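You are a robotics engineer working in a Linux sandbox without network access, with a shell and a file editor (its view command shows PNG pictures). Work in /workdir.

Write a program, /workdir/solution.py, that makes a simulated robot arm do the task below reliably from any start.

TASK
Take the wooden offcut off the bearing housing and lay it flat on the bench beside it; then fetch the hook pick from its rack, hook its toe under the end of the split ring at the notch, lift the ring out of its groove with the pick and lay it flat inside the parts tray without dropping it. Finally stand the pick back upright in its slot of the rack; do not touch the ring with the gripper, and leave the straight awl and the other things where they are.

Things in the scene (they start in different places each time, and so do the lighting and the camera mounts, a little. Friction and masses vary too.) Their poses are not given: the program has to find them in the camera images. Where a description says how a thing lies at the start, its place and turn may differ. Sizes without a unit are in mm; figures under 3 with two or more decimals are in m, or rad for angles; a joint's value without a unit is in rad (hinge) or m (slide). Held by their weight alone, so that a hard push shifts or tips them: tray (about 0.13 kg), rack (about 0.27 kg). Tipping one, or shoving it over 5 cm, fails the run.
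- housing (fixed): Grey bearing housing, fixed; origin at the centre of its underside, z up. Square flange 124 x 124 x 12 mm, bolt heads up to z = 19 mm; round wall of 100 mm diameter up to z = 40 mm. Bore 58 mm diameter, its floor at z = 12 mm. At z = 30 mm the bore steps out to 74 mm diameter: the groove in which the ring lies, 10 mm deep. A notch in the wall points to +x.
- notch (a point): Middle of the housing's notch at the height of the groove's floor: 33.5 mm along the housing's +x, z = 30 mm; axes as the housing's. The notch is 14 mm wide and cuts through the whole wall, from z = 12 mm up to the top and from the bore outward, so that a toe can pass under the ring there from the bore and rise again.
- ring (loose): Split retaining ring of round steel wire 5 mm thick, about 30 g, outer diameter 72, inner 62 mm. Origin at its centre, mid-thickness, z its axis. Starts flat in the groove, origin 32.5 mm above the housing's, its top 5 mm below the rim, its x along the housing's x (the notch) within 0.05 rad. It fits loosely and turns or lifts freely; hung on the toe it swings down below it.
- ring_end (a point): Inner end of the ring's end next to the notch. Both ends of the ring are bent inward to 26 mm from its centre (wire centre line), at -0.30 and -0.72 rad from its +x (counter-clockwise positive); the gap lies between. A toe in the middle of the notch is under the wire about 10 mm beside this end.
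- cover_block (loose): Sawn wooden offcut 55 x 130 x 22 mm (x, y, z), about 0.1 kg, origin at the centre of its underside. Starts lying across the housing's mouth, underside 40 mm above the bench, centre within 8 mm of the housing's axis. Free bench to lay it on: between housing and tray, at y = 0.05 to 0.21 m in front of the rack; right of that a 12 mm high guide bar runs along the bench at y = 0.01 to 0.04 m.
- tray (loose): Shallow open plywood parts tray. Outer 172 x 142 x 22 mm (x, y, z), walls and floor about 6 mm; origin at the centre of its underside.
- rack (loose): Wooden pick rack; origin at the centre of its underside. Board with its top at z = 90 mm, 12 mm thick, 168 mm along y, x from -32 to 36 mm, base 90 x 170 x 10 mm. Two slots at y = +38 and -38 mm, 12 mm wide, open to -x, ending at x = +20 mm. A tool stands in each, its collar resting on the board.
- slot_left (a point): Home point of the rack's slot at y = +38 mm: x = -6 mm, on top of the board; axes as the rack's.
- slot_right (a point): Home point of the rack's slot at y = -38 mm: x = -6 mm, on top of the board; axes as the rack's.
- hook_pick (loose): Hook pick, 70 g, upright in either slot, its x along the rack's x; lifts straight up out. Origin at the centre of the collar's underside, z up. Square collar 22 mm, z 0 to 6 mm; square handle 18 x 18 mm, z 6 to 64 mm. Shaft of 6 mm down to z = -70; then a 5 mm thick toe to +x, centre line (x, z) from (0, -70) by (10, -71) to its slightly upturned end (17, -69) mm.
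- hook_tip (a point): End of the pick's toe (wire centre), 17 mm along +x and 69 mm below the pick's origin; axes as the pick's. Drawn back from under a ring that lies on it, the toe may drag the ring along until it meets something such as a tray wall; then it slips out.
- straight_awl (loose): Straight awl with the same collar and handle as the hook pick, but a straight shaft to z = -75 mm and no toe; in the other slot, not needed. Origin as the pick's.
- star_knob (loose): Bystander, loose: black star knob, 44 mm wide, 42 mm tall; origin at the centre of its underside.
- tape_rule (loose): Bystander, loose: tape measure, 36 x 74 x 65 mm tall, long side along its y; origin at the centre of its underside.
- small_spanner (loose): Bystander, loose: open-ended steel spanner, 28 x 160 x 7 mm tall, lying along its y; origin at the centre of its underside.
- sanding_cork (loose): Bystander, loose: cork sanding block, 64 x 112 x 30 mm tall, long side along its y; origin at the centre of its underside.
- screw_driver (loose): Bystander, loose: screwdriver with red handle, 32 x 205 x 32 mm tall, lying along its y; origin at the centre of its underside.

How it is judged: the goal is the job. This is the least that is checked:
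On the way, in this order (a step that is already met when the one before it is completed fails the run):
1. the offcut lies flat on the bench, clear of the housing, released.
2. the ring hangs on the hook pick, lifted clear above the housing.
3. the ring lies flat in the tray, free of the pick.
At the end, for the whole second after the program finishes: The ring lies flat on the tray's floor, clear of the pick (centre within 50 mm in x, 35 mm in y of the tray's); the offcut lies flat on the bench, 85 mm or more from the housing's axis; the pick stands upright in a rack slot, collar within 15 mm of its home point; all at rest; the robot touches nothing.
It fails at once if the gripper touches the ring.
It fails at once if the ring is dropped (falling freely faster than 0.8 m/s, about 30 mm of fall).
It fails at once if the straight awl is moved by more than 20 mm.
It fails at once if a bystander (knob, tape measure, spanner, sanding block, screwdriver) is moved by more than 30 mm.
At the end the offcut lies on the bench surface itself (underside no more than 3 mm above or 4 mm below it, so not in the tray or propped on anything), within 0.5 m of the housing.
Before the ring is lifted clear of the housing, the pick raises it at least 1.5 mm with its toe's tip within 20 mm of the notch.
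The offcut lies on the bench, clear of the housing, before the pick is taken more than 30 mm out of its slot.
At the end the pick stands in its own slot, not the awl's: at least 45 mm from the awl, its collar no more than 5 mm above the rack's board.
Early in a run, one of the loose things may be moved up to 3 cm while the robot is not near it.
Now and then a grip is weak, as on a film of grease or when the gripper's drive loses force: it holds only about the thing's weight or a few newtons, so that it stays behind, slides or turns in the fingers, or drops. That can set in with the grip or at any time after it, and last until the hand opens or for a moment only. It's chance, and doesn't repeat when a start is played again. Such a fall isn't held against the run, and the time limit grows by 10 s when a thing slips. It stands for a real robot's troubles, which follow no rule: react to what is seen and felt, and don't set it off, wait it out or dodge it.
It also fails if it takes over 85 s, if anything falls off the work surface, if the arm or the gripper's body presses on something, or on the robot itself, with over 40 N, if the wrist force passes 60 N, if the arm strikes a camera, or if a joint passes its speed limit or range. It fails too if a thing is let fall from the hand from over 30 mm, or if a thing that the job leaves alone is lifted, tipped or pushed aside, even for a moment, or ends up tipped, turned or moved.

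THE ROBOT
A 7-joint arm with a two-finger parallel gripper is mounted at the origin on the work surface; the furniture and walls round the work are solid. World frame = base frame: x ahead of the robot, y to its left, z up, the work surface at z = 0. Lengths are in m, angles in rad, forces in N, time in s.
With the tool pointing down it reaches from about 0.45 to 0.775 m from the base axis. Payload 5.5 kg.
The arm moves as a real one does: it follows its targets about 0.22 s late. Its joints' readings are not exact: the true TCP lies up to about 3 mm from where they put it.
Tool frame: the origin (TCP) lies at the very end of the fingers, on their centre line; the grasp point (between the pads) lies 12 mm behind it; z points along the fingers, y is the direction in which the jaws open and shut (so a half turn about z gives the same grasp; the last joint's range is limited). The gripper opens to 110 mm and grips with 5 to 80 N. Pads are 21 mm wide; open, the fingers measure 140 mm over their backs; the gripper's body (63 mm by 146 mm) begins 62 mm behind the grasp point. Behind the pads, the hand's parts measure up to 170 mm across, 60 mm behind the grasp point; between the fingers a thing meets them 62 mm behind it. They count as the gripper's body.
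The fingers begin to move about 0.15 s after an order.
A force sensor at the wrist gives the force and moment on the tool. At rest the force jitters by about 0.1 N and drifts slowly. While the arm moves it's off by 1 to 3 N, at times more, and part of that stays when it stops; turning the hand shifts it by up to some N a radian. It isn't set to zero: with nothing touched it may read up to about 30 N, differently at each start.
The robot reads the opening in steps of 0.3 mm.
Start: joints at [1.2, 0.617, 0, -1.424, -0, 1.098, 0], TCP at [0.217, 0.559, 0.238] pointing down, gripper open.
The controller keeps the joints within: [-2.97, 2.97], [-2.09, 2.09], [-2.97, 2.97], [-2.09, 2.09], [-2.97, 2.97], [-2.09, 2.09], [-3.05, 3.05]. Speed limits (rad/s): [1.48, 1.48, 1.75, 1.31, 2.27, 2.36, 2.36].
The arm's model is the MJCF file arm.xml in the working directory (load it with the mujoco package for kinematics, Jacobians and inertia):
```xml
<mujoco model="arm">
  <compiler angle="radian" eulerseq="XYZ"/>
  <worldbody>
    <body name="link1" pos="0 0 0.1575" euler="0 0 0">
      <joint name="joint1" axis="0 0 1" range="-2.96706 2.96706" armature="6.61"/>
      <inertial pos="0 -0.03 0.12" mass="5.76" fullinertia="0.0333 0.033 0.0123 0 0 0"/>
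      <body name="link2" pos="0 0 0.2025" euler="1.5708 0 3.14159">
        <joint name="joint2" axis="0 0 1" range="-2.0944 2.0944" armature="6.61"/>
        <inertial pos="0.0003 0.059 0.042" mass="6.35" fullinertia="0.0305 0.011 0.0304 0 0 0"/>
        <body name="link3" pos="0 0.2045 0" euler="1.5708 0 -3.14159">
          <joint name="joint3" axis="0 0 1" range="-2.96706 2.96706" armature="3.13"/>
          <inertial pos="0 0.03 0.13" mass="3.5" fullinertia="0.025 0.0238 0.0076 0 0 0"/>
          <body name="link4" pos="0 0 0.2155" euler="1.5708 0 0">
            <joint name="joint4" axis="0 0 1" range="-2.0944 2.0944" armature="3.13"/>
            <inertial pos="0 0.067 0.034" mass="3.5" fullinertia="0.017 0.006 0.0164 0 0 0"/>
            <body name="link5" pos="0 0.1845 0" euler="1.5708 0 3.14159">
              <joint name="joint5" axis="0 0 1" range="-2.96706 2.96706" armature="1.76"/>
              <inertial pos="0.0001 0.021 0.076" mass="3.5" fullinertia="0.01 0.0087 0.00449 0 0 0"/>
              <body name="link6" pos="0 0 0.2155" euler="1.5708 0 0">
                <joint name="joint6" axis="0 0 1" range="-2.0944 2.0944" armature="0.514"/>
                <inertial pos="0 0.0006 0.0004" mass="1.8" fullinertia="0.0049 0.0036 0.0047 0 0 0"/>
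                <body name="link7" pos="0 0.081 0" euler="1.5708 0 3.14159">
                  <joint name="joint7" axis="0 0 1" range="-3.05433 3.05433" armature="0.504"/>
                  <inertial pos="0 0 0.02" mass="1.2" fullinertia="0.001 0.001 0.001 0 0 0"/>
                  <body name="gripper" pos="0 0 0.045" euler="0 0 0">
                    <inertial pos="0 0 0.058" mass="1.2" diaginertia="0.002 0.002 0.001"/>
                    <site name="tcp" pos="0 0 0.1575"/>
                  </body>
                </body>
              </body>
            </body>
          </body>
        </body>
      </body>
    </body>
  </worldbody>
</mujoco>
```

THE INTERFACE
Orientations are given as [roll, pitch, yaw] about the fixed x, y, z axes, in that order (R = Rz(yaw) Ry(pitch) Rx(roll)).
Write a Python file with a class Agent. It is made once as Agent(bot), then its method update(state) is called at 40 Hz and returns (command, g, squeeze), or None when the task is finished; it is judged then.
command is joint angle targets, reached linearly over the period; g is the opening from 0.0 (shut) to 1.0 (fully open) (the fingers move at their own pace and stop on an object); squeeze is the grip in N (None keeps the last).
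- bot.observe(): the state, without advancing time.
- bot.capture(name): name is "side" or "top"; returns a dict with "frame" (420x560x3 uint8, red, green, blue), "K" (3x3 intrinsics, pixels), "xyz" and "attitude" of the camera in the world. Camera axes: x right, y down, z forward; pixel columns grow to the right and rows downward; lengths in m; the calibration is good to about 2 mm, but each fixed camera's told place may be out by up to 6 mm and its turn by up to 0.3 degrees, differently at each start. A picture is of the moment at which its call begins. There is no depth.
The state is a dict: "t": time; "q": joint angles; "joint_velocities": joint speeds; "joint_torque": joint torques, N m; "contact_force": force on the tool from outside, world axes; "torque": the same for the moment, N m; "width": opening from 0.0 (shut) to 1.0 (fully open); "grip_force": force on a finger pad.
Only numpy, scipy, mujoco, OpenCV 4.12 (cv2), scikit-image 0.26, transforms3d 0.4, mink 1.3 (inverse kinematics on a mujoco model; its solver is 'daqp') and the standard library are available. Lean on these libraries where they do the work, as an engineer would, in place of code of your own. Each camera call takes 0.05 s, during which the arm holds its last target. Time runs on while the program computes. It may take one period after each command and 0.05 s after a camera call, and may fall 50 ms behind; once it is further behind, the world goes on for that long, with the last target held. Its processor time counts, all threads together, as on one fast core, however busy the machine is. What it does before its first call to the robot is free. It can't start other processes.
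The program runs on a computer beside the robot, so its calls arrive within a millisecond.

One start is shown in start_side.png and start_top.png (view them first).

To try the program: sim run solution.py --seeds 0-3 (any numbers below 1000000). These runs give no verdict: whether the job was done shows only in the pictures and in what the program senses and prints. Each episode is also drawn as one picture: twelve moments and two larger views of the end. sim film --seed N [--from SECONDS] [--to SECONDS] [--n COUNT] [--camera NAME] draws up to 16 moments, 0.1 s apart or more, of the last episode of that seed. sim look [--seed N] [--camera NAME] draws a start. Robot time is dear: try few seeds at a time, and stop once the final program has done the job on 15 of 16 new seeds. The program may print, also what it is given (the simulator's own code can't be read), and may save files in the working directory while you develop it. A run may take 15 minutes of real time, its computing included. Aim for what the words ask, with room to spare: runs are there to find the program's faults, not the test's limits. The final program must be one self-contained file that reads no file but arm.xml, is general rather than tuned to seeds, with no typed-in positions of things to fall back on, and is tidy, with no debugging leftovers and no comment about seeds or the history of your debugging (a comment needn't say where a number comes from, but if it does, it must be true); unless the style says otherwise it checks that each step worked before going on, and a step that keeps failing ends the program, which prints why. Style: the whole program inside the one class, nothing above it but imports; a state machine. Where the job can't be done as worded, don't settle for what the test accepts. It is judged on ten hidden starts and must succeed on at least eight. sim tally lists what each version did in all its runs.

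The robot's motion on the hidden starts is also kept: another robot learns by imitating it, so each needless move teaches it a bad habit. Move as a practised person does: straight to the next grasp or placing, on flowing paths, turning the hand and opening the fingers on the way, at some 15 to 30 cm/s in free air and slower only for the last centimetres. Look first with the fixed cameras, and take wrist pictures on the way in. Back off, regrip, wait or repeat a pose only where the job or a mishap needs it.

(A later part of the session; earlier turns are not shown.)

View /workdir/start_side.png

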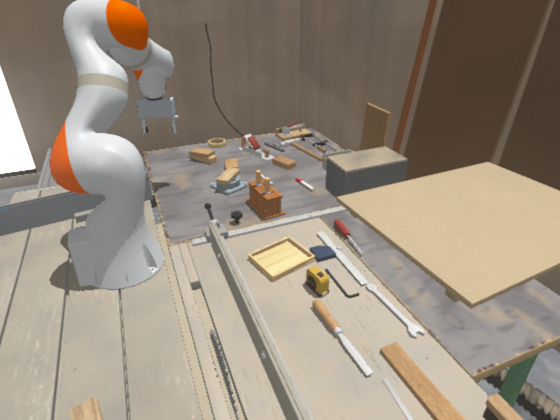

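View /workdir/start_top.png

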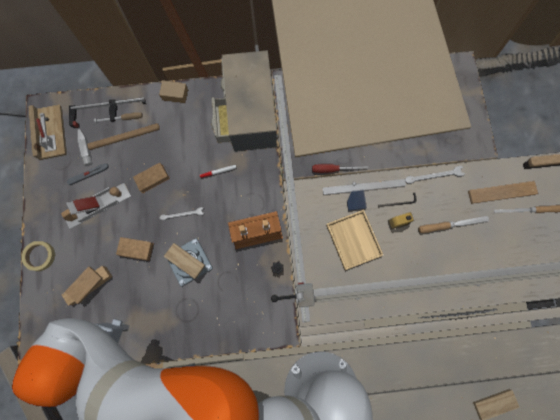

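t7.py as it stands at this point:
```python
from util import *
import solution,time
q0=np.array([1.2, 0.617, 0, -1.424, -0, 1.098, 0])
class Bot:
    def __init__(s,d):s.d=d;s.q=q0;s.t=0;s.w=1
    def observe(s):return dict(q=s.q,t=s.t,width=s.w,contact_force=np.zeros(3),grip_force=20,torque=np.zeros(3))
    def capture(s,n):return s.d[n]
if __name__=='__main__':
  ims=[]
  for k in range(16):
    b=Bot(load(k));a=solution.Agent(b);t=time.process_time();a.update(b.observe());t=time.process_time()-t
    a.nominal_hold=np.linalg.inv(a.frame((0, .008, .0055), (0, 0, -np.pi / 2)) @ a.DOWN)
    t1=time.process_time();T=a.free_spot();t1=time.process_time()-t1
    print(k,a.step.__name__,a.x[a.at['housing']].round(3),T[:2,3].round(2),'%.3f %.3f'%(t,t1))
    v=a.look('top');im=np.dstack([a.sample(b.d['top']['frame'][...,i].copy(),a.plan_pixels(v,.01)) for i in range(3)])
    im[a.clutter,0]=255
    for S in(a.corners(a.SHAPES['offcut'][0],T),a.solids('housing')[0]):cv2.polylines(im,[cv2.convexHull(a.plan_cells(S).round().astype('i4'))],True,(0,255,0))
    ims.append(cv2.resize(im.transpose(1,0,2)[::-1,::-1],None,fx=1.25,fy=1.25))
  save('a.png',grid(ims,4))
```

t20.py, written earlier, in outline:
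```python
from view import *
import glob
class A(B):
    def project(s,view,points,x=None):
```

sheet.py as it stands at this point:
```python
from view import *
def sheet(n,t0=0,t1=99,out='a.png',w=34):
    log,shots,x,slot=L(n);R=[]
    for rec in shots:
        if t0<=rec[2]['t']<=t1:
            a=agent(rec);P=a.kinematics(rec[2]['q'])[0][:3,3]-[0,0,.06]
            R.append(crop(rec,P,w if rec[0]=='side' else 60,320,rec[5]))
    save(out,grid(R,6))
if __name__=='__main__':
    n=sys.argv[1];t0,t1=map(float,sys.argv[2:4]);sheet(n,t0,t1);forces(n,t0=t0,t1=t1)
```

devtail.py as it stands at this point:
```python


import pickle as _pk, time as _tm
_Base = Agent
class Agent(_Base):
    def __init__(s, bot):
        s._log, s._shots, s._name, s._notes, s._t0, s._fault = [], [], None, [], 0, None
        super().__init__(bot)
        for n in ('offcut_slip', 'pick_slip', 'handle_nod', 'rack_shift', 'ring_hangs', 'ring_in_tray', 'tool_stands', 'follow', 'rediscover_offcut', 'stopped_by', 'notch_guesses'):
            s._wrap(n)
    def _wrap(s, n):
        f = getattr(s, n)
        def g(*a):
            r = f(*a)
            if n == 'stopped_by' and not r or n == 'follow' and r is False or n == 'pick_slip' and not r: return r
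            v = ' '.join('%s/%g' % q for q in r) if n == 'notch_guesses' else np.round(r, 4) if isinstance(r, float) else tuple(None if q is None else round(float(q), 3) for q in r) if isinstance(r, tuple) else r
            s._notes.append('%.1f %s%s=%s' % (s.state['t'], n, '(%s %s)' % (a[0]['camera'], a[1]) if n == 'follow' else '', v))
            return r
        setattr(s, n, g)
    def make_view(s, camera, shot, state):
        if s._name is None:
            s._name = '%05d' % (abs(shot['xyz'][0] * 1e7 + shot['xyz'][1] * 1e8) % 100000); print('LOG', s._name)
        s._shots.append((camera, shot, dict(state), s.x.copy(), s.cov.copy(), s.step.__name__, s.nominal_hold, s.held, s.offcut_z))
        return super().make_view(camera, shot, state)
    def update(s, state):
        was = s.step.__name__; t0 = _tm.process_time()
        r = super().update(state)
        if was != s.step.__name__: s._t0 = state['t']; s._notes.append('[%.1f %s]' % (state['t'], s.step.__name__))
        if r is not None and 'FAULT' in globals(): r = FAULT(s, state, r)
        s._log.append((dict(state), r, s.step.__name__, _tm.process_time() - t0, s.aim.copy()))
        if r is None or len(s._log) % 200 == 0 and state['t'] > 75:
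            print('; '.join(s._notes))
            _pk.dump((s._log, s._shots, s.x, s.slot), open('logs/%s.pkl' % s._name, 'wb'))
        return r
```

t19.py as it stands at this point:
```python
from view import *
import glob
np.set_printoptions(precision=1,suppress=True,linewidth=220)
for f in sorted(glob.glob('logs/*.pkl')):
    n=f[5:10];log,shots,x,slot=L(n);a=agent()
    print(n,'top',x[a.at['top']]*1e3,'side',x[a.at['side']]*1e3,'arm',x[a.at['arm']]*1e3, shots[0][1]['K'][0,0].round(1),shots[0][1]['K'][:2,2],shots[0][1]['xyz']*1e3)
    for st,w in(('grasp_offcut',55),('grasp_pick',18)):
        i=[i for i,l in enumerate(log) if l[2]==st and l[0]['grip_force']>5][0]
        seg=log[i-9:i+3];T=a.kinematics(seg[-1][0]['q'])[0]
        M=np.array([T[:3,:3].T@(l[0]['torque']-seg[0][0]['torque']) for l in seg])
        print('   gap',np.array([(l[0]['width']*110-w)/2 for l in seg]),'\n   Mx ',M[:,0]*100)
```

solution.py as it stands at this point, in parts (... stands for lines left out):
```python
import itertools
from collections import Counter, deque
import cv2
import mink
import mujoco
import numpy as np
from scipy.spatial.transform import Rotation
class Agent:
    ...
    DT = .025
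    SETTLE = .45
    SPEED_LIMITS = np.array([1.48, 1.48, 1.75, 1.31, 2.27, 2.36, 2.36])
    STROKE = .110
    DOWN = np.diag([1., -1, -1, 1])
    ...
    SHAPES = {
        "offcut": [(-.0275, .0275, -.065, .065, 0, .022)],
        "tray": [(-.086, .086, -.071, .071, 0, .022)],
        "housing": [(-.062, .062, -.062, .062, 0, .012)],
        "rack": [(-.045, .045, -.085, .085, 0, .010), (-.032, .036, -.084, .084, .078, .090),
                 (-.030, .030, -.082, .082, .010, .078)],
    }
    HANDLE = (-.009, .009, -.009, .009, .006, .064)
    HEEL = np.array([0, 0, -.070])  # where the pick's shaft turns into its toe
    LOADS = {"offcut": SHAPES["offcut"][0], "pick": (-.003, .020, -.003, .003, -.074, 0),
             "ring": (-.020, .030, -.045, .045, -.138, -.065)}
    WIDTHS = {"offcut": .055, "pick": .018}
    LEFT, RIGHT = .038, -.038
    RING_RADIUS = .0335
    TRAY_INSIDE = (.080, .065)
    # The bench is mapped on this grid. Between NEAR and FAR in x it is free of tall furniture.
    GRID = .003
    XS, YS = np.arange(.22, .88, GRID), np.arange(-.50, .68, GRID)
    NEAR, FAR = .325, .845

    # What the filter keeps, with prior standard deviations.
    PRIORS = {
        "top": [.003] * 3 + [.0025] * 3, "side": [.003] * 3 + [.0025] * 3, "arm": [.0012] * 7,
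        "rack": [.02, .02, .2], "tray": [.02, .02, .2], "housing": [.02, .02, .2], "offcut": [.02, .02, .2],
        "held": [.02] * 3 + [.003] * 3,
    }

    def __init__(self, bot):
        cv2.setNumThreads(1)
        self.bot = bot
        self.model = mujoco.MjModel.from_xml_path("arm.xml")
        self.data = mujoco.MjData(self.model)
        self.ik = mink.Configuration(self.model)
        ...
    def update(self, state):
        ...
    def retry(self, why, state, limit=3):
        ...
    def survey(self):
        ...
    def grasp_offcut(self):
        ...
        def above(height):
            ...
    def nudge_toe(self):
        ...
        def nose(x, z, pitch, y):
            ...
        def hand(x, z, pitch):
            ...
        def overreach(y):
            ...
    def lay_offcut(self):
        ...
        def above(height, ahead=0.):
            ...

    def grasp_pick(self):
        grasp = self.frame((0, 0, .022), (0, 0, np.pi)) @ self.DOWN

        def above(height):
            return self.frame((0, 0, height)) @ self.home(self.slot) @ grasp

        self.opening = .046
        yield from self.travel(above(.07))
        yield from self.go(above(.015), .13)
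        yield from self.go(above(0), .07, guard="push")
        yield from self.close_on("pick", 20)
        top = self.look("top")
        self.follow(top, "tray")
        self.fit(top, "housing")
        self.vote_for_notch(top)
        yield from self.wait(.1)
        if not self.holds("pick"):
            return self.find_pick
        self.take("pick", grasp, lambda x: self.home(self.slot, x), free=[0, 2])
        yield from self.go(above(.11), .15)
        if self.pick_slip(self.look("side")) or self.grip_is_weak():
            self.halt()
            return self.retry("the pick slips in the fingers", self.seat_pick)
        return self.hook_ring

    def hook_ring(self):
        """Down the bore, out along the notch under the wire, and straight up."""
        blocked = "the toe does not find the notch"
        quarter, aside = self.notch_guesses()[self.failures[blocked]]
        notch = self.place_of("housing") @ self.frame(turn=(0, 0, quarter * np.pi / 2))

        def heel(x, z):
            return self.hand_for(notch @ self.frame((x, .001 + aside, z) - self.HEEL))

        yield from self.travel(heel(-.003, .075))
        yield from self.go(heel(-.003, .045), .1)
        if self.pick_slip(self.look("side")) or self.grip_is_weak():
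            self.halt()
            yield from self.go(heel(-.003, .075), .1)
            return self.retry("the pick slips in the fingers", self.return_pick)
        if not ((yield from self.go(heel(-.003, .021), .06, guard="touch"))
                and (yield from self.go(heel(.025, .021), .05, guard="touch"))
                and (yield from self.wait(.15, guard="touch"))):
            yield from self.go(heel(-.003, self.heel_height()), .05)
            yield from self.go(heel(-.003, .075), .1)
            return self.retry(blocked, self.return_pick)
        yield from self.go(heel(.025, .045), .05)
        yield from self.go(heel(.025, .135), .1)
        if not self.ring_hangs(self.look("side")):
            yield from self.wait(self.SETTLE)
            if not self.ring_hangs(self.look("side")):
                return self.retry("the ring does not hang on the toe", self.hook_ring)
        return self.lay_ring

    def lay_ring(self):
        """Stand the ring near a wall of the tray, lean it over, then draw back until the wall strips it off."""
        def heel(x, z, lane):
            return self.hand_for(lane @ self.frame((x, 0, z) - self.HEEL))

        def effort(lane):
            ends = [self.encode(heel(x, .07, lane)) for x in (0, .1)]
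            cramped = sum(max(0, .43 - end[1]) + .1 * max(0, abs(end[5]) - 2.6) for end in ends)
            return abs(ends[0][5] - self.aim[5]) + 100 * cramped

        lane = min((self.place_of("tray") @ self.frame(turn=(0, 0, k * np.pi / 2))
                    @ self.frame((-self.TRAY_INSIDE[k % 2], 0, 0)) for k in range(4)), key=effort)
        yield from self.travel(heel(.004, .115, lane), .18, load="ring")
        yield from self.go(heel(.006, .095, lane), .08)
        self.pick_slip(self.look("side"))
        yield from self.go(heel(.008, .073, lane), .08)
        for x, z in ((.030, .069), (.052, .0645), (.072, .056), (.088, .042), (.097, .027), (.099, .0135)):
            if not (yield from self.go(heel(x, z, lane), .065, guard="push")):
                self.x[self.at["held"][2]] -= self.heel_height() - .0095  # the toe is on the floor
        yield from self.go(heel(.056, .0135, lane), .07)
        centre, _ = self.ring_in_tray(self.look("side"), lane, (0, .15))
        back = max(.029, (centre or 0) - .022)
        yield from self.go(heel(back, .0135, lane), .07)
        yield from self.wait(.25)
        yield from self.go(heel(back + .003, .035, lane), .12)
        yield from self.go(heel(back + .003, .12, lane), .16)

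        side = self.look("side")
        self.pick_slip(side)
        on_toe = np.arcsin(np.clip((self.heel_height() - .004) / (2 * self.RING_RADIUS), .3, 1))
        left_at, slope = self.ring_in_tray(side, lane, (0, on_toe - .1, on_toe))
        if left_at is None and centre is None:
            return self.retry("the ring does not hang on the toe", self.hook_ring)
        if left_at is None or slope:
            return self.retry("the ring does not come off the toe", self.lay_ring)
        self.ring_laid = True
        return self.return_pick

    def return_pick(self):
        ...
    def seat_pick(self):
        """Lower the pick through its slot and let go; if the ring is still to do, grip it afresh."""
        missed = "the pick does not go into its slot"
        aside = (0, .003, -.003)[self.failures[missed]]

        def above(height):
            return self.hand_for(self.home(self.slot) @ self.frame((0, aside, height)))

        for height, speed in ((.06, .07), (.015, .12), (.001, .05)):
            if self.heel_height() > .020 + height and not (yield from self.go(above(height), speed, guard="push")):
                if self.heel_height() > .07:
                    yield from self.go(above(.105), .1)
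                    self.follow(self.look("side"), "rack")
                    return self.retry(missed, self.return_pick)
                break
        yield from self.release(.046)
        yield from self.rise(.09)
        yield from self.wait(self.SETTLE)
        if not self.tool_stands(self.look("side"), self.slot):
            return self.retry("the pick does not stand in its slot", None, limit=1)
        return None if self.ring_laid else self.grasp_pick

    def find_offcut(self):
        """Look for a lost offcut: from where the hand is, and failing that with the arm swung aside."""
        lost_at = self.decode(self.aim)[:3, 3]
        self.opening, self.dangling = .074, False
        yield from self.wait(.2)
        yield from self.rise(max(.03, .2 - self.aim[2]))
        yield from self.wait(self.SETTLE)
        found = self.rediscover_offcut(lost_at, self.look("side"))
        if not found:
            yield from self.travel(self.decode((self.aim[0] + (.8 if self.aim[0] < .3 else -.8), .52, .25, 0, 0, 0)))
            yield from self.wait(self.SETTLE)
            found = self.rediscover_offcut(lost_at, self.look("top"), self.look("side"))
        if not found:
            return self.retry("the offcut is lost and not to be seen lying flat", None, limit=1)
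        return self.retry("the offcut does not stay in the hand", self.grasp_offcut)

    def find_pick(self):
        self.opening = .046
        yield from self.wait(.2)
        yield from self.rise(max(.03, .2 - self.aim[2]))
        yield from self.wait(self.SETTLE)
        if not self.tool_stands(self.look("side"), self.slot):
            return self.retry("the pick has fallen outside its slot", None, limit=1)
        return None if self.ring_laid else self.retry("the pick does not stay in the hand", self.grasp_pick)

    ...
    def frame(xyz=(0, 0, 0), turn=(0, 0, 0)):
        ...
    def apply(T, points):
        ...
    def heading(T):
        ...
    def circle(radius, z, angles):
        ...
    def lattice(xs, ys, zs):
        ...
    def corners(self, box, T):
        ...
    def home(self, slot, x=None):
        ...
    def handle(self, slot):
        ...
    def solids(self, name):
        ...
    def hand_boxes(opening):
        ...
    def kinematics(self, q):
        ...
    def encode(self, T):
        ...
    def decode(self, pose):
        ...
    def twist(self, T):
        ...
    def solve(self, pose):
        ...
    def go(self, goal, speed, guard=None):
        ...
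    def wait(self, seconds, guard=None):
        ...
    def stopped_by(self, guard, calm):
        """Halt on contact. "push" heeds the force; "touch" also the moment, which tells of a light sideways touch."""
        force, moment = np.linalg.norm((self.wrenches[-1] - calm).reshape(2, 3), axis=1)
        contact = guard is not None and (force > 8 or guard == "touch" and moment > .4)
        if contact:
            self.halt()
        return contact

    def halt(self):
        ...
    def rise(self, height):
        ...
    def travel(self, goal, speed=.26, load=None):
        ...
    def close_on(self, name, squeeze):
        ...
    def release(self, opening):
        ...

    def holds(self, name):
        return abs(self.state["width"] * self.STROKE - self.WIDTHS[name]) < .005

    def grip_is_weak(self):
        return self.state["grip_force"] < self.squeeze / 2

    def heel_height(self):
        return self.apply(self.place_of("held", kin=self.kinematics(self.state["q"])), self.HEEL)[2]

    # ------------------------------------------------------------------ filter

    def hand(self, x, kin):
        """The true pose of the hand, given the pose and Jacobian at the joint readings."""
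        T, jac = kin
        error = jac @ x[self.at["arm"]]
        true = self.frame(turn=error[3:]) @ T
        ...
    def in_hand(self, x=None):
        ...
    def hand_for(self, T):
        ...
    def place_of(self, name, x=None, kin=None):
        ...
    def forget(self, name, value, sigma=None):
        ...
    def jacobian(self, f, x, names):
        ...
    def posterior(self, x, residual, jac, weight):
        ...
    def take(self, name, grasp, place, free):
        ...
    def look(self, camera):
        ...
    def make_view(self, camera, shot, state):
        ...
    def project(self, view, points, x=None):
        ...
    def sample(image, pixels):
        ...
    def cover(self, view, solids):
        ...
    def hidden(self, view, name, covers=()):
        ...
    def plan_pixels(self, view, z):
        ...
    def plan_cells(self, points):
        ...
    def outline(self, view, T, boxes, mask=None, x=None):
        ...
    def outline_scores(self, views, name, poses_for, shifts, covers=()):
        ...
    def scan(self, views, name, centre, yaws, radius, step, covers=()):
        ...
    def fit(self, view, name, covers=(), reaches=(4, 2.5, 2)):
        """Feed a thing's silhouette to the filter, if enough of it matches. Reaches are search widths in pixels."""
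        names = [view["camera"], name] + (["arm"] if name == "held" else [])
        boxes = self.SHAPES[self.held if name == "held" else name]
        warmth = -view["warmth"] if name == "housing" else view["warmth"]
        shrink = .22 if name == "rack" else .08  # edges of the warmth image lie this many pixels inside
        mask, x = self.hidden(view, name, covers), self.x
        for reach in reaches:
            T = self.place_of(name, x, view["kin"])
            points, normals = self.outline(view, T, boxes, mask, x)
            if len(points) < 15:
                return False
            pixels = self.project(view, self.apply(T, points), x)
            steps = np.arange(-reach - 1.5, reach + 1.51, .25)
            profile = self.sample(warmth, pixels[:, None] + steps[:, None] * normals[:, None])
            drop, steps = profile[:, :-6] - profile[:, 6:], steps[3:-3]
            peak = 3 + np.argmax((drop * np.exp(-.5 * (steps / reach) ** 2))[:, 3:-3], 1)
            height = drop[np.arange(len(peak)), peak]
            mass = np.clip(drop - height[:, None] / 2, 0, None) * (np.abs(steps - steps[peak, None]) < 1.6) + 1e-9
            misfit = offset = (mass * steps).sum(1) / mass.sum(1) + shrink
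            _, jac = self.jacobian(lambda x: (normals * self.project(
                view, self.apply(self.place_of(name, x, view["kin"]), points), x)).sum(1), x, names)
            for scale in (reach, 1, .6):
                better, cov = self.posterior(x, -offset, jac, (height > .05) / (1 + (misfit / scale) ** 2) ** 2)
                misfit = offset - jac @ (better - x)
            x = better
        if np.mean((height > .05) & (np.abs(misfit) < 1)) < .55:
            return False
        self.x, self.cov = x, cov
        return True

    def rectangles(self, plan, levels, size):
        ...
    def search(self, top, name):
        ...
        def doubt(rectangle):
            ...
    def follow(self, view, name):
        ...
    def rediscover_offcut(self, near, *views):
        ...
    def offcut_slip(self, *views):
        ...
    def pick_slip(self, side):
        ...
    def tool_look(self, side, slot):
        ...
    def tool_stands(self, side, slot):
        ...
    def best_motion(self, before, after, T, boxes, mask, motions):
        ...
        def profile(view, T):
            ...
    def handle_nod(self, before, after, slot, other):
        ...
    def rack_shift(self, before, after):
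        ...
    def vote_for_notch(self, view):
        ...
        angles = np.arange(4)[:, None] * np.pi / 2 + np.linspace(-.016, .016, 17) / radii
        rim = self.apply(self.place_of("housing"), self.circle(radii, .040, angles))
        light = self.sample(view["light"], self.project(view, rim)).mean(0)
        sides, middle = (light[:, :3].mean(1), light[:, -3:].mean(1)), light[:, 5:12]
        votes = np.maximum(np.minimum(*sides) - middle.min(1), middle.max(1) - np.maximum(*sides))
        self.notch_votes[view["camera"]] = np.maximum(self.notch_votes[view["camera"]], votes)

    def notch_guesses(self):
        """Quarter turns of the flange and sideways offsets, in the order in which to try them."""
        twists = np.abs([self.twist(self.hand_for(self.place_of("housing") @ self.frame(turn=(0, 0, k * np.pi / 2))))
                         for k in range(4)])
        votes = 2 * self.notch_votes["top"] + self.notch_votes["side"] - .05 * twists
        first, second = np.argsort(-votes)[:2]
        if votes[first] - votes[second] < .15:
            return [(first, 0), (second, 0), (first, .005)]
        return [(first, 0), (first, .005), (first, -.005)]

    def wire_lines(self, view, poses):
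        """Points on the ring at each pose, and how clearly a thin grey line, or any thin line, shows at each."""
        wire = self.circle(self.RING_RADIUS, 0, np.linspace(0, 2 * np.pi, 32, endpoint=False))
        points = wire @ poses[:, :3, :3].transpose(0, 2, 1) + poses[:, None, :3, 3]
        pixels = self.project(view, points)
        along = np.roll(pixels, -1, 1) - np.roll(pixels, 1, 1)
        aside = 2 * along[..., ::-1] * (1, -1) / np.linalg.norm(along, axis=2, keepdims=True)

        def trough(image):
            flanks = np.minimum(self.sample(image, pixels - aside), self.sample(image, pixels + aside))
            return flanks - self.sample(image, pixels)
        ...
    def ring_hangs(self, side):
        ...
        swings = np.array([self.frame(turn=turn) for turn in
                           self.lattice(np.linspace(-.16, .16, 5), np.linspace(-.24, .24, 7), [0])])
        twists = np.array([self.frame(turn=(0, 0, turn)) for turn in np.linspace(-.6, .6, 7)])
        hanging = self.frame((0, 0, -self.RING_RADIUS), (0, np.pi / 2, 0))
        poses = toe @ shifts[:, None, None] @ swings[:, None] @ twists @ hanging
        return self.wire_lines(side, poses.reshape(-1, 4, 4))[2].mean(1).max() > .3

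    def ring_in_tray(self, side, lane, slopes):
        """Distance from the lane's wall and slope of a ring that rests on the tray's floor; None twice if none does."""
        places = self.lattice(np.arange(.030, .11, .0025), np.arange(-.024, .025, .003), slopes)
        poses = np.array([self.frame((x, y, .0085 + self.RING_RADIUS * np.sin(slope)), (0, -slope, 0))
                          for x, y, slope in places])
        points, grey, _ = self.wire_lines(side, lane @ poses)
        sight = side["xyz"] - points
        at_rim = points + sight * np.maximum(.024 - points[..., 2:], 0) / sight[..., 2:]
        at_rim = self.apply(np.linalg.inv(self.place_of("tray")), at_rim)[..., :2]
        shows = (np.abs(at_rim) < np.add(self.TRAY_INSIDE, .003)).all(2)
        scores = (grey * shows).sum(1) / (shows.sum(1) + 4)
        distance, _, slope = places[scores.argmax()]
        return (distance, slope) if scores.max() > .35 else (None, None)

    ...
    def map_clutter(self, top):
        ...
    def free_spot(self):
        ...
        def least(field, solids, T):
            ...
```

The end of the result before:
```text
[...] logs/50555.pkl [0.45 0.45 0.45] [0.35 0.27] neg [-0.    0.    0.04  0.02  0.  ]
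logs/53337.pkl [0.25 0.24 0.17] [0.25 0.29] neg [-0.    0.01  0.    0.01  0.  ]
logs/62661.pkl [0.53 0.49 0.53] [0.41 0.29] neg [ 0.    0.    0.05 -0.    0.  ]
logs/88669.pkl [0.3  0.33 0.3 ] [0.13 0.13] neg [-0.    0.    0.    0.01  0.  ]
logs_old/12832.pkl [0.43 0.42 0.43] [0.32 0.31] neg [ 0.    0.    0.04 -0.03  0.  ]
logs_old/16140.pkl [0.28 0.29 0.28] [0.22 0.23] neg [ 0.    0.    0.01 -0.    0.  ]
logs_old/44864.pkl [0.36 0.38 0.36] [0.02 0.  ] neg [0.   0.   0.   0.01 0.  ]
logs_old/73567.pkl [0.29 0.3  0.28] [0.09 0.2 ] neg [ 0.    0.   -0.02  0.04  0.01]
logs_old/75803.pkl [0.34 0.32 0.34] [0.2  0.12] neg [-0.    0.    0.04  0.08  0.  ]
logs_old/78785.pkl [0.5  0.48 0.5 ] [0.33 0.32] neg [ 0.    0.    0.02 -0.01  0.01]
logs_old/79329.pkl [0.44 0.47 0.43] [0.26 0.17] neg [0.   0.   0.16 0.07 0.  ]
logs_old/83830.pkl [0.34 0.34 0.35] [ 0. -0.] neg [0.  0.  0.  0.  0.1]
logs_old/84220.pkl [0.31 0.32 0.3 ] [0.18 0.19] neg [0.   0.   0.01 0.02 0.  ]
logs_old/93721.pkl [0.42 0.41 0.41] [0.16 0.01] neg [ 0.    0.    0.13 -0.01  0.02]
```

```bash
cd /workdir && cp solution.py v5.py && python - <<'E'
s=open('solution.py').read()
def rep(a,b):
    global s
    assert s.count(a)==1,a
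    s=s.replace(a,b)
def between(a,b,new):
    global s
    i=s.index(a);j=s.index(b,i);s=s[:i]+new+s[j:]
rep('''"held": [.02] * 3 + [.003] * 3,
''','''"held": [.02] * 3 + [.003] * 3,
        "shrink": [.3],  # how many pixels inside a thing's outline its edges show in the picture at hand
''')
rep('"arm": [.0012] * 7','"arm": [.0015] * 7')
rep('''names = [view["camera"], name] + (''','''names = [view["camera"], name, "shrink"] + (''')
rep('''        shrink = .22 if name == "rack" else .08  # edges of the warmth image lie this many pixels inside
        mask, x = self.hidden(view, name, covers), self.x
''','''        self.forget("shrink", .2)
        mask, x, shrink = self.hidden(view, name, covers), self.x, self.at["shrink"]
''')
rep("mass.sum(1) + shrink","mass.sum(1) + x[shrink]")
rep("points), x)).sum(1), x, names)","points), x)).sum(1) - x[shrink], x, names)")
rep("jac, (height > .05) / (1","jac, 3 * (height > .05) / (1")
between("    def hook_ring(self):","    def lay_ring(self):",'''    def hook_ring(self):
        """Down the bore, out along the notch under the wire, and straight up."""
        blocked, missed = "the toe does not find the notch", "the ring does not come up with the toe"
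        notch = self.notch_guesses()[self.failures[blocked]]
        depth, aside, past_cheeks = .025 + .004 * self.failures[missed], .001, .016

        def heel(x, z):
            return self.hand_for(notch @ self.frame((x, aside, z) - self.HEEL))

        def in_notch():
            return self.apply(np.linalg.inv(notch), self.heel())

        yield from self.travel(heel(-.003, .075))
        yield from self.go(heel(-.003, .045), .1)
        before = self.look("side")
        if self.pick_slip(before) or self.grip_is_weak():
            self.halt()
            yield from self.go(heel(-.003, .075), .1)
            return self.retry("the pick slips in the fingers", self.return_pick)
        yield from self.go(heel(-.003, .021), .06, guard="push")

        for _ in range(3):
            if ((yield from self.go(heel(depth, .021), .05, guard="touch"))
                    and (yield from self.wait(.15, guard="touch"))
                    and (yield from self.go(heel(depth, .040), .05, guard="touch"))):
                break
            moment = notch[:3, :3].T @ (self.wrenches[-1] - np.median(self.wrenches, 0))[3:]
            yield from self.let_pick_give(notch[:3, 0])
            depth = in_notch()[0]
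            if depth > past_cheeks:  # it was the shaft that met the ring
                yield from self.go(heel(depth, .040), .05)
                break
            # The toe has met a cheek of the notch: step the way it is pushed.
            aside += np.copysign(.0045, moment[0])
            yield from self.go(heel(depth, .021), .04)
            yield from self.wait(.3)
            depth, past_cheeks = depth + .021, depth + .004
        else:
            yield from self.go(heel(-.003, .021), .05)
            yield from self.go(heel(-.003, .075), .1)
            return self.retry(blocked, self.return_pick)

        yield from self.go(heel(depth, .135), .1)
        if self.groove_is_emptied(before, self.look("side")):
            return self.lay_ring
        # The hand's shadow may mislead: look again from over the rack, where a new try would begin.
        yield from self.travel(self.hand_for(self.frame((0, 0, .23)) @ self.home(self.slot)), .18, load="ring")
        if self.groove_is_emptied(before, self.look("side")):
            return self.lay_ring
        return self.retry(missed, self.return_pick)

''')
rep('''self.retry("the ring does not hang on the toe", self.hook_ring)
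        if left_at''','''self.retry("the ring does not come up with the toe", self.return_pick)
        if left_at''')
s=s.replace("self.heel_height()","self.heel()[2]")
between("    def heel_height(self):","    # ------------------------------------------------------------------ filter",'''    def heel(self):
        return self.apply(self.place_of("held", kin=self.kinematics(self.state["q"])), self.HEEL)

    def let_pick_give(self, ahead):
        """After a touch the arm runs on a little and the pick pivots between the pads; allow for that."""
        touched, overrun = self.heel(), 0
        for _ in range(8):
            yield
            overrun = max(overrun, (self.heel() - touched) @ ahead)
        pads = self.frame((0, 0, .034))
        self.nominal_hold = self.nominal_hold @ pads @ self.frame(turn=(0, overrun / .104, 0)) @ np.linalg.inv(pads)
        yield from self.wait(.15)

''')
between("    def notch_guesses(self):","    def ring_in_tray(self",'''    def notch_guesses(self):
        """The housing's frame for each place of the notch, the likeliest first."""
        frames = np.array([self.place_of("housing") @ self.frame(turn=(0, 0, k * np.pi / 2)) for k in range(4)])
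        twists = np.abs([self.twist(self.hand_for(T)) for T in frames])
        return frames[np.argsort(.05 * twists - 2 * self.notch_votes["top"] - self.notch_votes["side"])]

    def groove_is_emptied(self, before, after):
        """True if the bright arc of the ring has gone from the far side of the groove."""
        centre = self.place_of("housing")[:3, 3]
        away = centre - after["xyz"]
        arc = centre + self.circle(self.RING_RADIUS, .0335, np.arctan2(away[1], away[0]) + np.linspace(-1.2, 1.2, 15))
        across = np.outer((-2, -.5, 0, .5, 2), (0, 1))
        dimming = self.sample(before["light"] - after["light"], self.project(after, arc) + across[:, None])
        return np.median(dimming[1:-1].max(0) - dimming[[0, -1]].mean(0)) > .08

''')
between("        points, grey, _ = self.wire_lines","        sight = side",'''        poses = lane @ poses
        wire = self.circle(self.RING_RADIUS, 0, np.linspace(0, 2 * np.pi, 32, endpoint=False))
        points = wire @ poses[:, :3, :3].transpose(0, 2, 1) + poses[:, None, :3, 3]
        pixels = self.project(side, points)
        along = np.roll(pixels, -1, 1) - np.roll(pixels, 1, 1)
        aside = 2 * along[..., ::-1] * (1, -1) / np.linalg.norm(along, axis=2, keepdims=True)
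        left, middle, right = (self.sample(side["warmth"], pixels + k * aside) for k in (-1, 0, 1))
        grey = np.clip((np.minimum(left, right) - middle) / .15, 0, 1)
''')
rep('''        poses = np.array([self.frame((x, y, .0085 + self.RING_RADIUS * np.sin(slope)), (0, -slope, 0))
                          for x, y, slope in places])
        poses = lane @ poses
''','''        poses = lane @ np.array([self.frame((x, y, .0085 + self.RING_RADIUS * np.sin(slope)), (0, -slope, 0))
                                 for x, y, slope in places])
''')
rep("moment > .4","moment > .25")
rep('''.074, False
        yield from self.wait(.2)
''','''.074, False
''')
rep('''        self.opening = .046
        yield from self.wait(.2)
''','''        self.opening = .046
''')
rep('''        for height, speed in ((.06, .07), (.015, .12), (.001, .05)):
''','''        for height, speed, self.squeeze in ((.06, .07, 20), (.015, .12, 20), (.001, .05, 8)):
''')
open('solution.py','w').write(s)
d=open('devtail.py').read()
d=d.replace("'ring_hangs'","'groove_is_emptied'").replace(", 'notch_guesses'","")
open('devtail.py','w').write(d)
E
sed -i 's/^    def _wrap/    def let_pick_give(s, ahead):\n        h = s.heel(); yield from super().let_pick_give(ahead); s._notes.append("give %s" % ((s.heel() - h) * 1e3).round(1))\n    def _wrap/' devtail.py
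python t7.py; python - <<'E'
from t20 import *
for f in sorted(glob.glob('logs/*.pkl')):
    d=pickle.load(open(f,'rb'));a=replay(B,d[1]);print(f,(a.x[a.at['housing']]-d[2][a.at['housing']])*1e3,(a.x[a.at['rack']]-d[2][a.at['rack']])*1e3)
E
```

```text
0 grasp_offcut [ 0.434 -0.146 -0.404] [0.43 0.15] 0.090 0.014
1 grasp_offcut [ 0.441 -0.14  -0.056] [0.43 0.19] 0.085 0.014
2 grasp_offcut [ 0.433 -0.136  0.213] [ 0.59 -0.07] 0.081 0.014
3 grasp_offcut [0.519 0.298 0.511] [0.42 0.17] 0.080 0.013
4 grasp_offcut [0.447 0.443 0.477] [0.42 0.13] 0.082 0.014
5 grasp_offcut [ 0.437 -0.284 -0.558] [0.43 0.17] 0.080 0.013
6 grasp_offcut [ 0.385  0.267 -0.33 ] [0.53 0.21] 0.081 0.014
7 grasp_offcut [ 0.359  0.392 -0.816] [0.42 0.22] 0.076 0.013
8 grasp_offcut [ 0.458 -0.145 -0.714] [0.43 0.15] 0.077 0.014
9 grasp_offcut [ 0.461 -0.218 -0.848] [0.43 0.15] 0.080 0.013
10 grasp_offcut [0.477 0.374 0.663] [0.48 0.21] 0.079 0.013
11 grasp_offcut [0.399 0.235 0.346] [0.66 0.11] 0.081 0.013
12 grasp_offcut [ 0.472 -0.177 -0.828] [0.44 0.18] 0.079 0.013
13 grasp_offcut [ 0.45  -0.227 -0.62 ] [0.43 0.15] 0.078 0.014
14 grasp_offcut [ 0.476 -0.126 -0.63 ] [ 0.59 -0.05] 0.079 0.013
15 grasp_offcut [0.526 0.434 0.386] [0.42 0.17] 0.082 0.014
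logs/12914.pkl [ 0.36  0.05 -2.96] [0.34 0.19 0.23]
logs/32585.pkl [-1.2  -0.96 -0.5 ] [-1.21 -0.69  1.88]
logs/40179.pkl [-0.09  0.33 -3.01] [0.   0.34 1.47]
logs/50555.pkl [-0.65 -1.34 -1.49] [-1.07 -1.38  2.39]
logs/53337.pkl [-0.56 -1.02 -2.84] [-0.65 -0.18  2.65]
logs/55058.pkl [-3.79 -3.44 -0.27] [-3.57 -2.26  0.95]
logs/62661.pkl [-0.42  0.64 -0.45] [-0.44  0.16  0.13]
logs/88669.pkl [-0.29 -0.96  2.2 ] [-0.57 -0.88  3.04]
```

```bash
cd /workdir && cat > dv.sh <<'E'
#!/bin/bash
# dv.sh seeds [fault file]
cat solution.py devtail.py $2 > dev.py; sim run dev.py --seeds $1 | grep -v drawn
E
chmod +x dv.sh
mkoff(){ cat > $1 <<E

def FAULT(s, state, r):
    if s.step.__name__ == 'hook_ring' and not s._fault:
        s._fault = 1; s.nominal_hold = s.nominal_hold @ s.frame(($2, $3, 0))
    return r
E
}
mkoff f1.py .004 .007;mkoff f2.py -.006 -.007
./dv.sh 15; ./dv.sh 18 f1.py; ./dv.sh 19 f2.py
```

```text
seed 15: ran (34.58 s)
  peaks (forces smoothed over 0.04 s; joint_speed as a share of its limit): {'wrist_N': 3.11, 'joint_speed': 0.63}
  printed:
    LOG 55058
    [0.0 grasp_offcut]; [3.4 nudge_toe]; 5.0 offcut_slip=0.003; 7.5 handle_nod=0.12; 7.5 rack_shift=0.0; 7.5 follow(side tray)=True; 9.1 offcut_slip=0.0035; [9.1 lay_offcut]; [12.3 grasp_pick]; [15.8 hook_ring]; 20.2 groove_is_emptied=True; [20.2 lay_ring]; 27.3 ring_in_tray=(0.055, 0.15); 28.7 ring_in_tray=(0.035, 0.0); [28.7 return_pick]; [30.4 seat_pick]; 33.2 tool_stands=True
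1 run
seed 18: ran (38.38 s)
  peaks (forces smoothed over 0.04 s; joint_speed as a share of its limit): {'wrist_N': 5.31, 'joint_speed': 0.64}
  printed:
    LOG 28128
    Trying again: the pick does not go into its slot
    [0.0 grasp_offcut]; 4.7 follow(top tray)=True; [5.3 nudge_toe]; 7.6 offcut_slip=0.0009; 10.2 handle_nod=0.1; 10.2 rack_shift=0.0; 11.7 offcut_slip=0.0015; [11.7 lay_offcut]; [15.0 grasp_pick]; [18.1 hook_ring]; 22.6 groove_is_emptied=True; [22.6 lay_ring]; 29.6 ring_in_tray=(0.05, 0.15); 31.1 ring_in_tray=(0.033, 0.0); [31.1 return_pick]; [32.5 seat_pick]; 33.3 stopped_by=True; [33.7 return_pick]; [34.2 seat_pick]; 37.0 tool_stands=True
1 run
seed 19: ran (44.25 s)
  peaks (forces smoothed over 0.04 s; joint_speed as a share of its limit): {'wrist_N': 5.55, 'joint_speed': 0.6}
  printed:
    LOG 11749
    Trying again: the ring does not come off the toe
    Trying again: the ring does not come off the toe
    Giving up: the ring does not come off the toe
    [0.0 grasp_offcut]; 4.8 follow(top tray)=True; [5.4 nudge_toe]; 7.8 offcut_slip=0.0018; 10.2 handle_nod=0.12; 10.2 rack_shift=0.0; 11.8 offcut_slip=0.0021; [11.8 lay_offcut]; [14.8 grasp_pick]; 17.0 follow(top tray)=None; [17.9 hook_ring]; 21.2 stopped_by=True; give [-1.2  2.6 -0. ]; 22.4 stopped_by=True; give [-1.4  2.7 -0. ]; 24.1 stopped_by=True; give [-0.2  0.3  0.4]; 25.8 groove_is_emptied=True; [25.8 lay_ring]; 32.2 ring_in_tray=(0.065, 0.15); 33.5 ring_in_tray=(0.05, 1.188); 37.0 ring_in_tray=(0.065, 0.15); 38.2 ring_in_tray=(0.048, 1.188); 41.7 ring_in_tray=(0.068, 0.15); 42.9 ring_in_tray=(0.053, 1.188)
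1 run
```

```bash
cd /workdir && python sheet.py 11749 19 35
```

View /workdir/a.png

View /workdir/c.png

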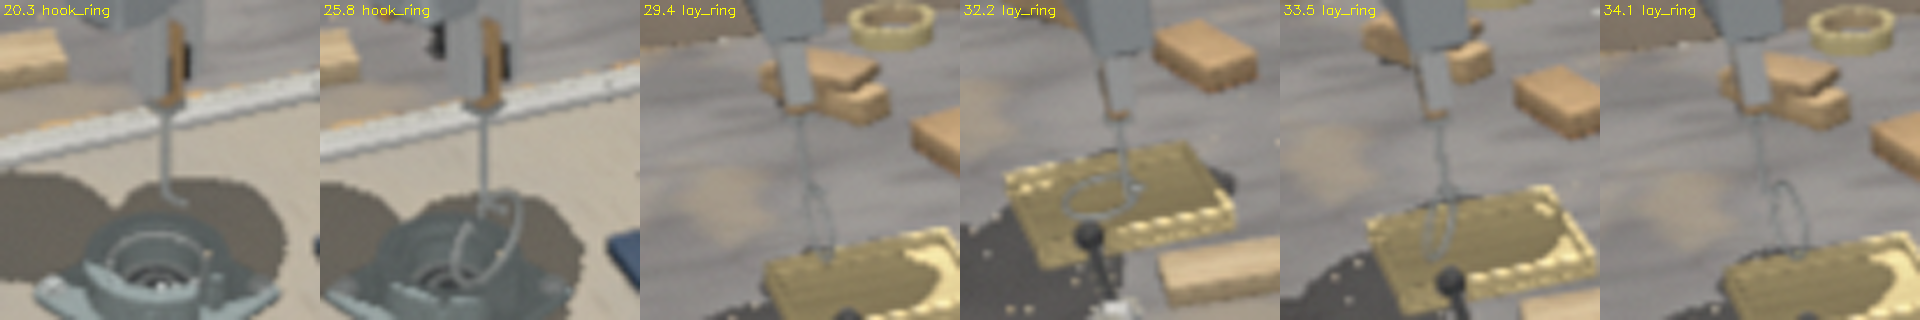

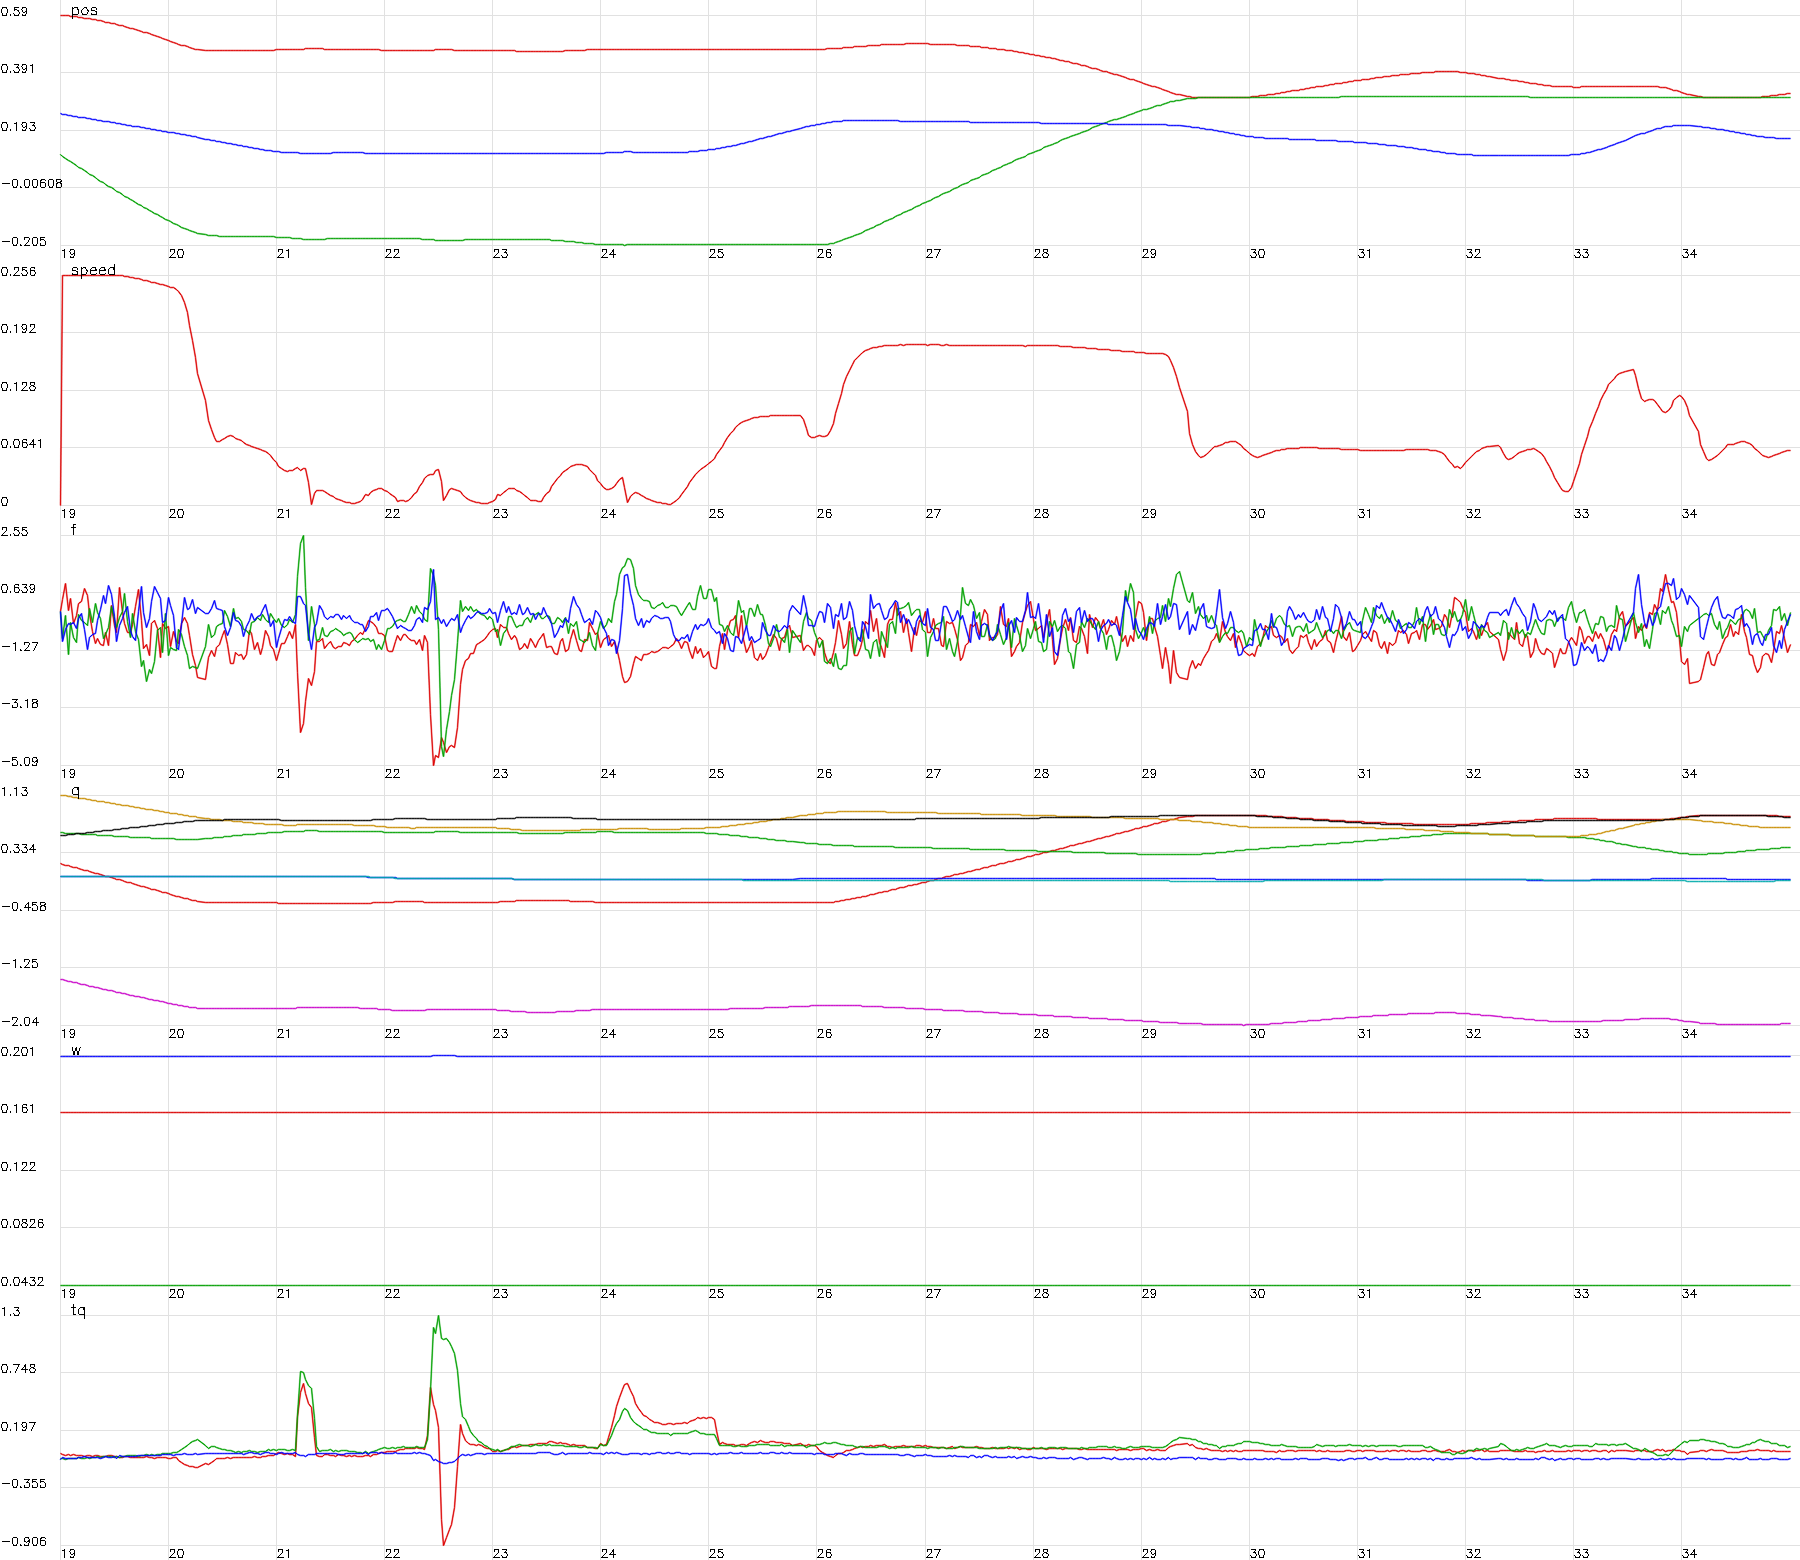

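```bash
cd /workdir && python - <<'E'
s=open('solution.py').read()
def rep(a,b):
    global s
    assert s.count(a)==1,a
    s=s.replace(a,b)
rep('''        back = max(.029, (centre or 0) - .022)
''','''        back = .029 - .008 * self.failures[clings]
''')
rep('''return self.retry("the ring does not come off the toe", self.lay_ring)''','return self.retry(clings, self.lay_ring)')
rep('''strips it off."""
''','''strips it off."""
        clings = "the ring does not come off the toe"

''')
open('solution.py','w').write(s)
E
cat > fbase.py <<'E'

def FAULT(s, state, r):
    if s._fault is None:
        s._fault = {}; s.grip_is_weak = lambda: False
    for k, (st, t0, dur, w) in enumerate(PLAN):
        f = s._fault
        if k not in f and s.step.__name__ == st and state['t'] - s._t0 > t0: f[k] = state['t'] + dur
        if k in f and state['t'] < f[k]:
            if not s.held: f[k] = 0
            else: r = (r[0], w / 110, r[2])
    return r
E
(cat fbase.py; echo "PLAN=[('nudge_toe',.3,99,54.6)]") > f1.py
(cat fbase.py; echo "PLAN=[('nudge_toe',.7,99,57),('hook_ring',.6,.05,18.6)]") > f2.py
./dv.sh 20 f1.py; ./dv.sh 21 f2.py
```

```text
seed 20: ran (37.13 s)
  peaks (forces smoothed over 0.04 s; joint_speed as a share of its limit): {'wrist_N': 4.4, 'joint_speed': 0.72}
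  printed:
    LOG 43606
    [0.0 grasp_offcut]; 5.2 follow(top tray)=True; [5.7 nudge_toe]; 7.7 offcut_slip=0.0022; 10.2 handle_nod=0.0; 10.2 rack_shift=0.0; 11.7 offcut_slip=0.0004; [11.7 lay_offcut]; [14.8 grasp_pick]; [17.9 hook_ring]; 22.8 groove_is_emptied=True; [22.8 lay_ring]; 29.9 ring_in_tray=(0.058, 0.15); 31.4 ring_in_tray=(0.035, 0.0); [31.4 return_pick]; [33.0 seat_pick]; 35.8 tool_stands=True
1 run
seed 21: stopped at 16.17 s: the force at the wrist passed 60 N (16.17 s, 0.38 s of it while the program computed)
  peaks (forces smoothed over 0.04 s; joint_speed as a share of its limit): {'wrist_N': 61.69, 'joint_speed': 0.51}
  printed:
    LOG 27348
    Trying again: the offcut slips in the fingers
    Trying again: the offcut does not stay in the hand
1 run
```

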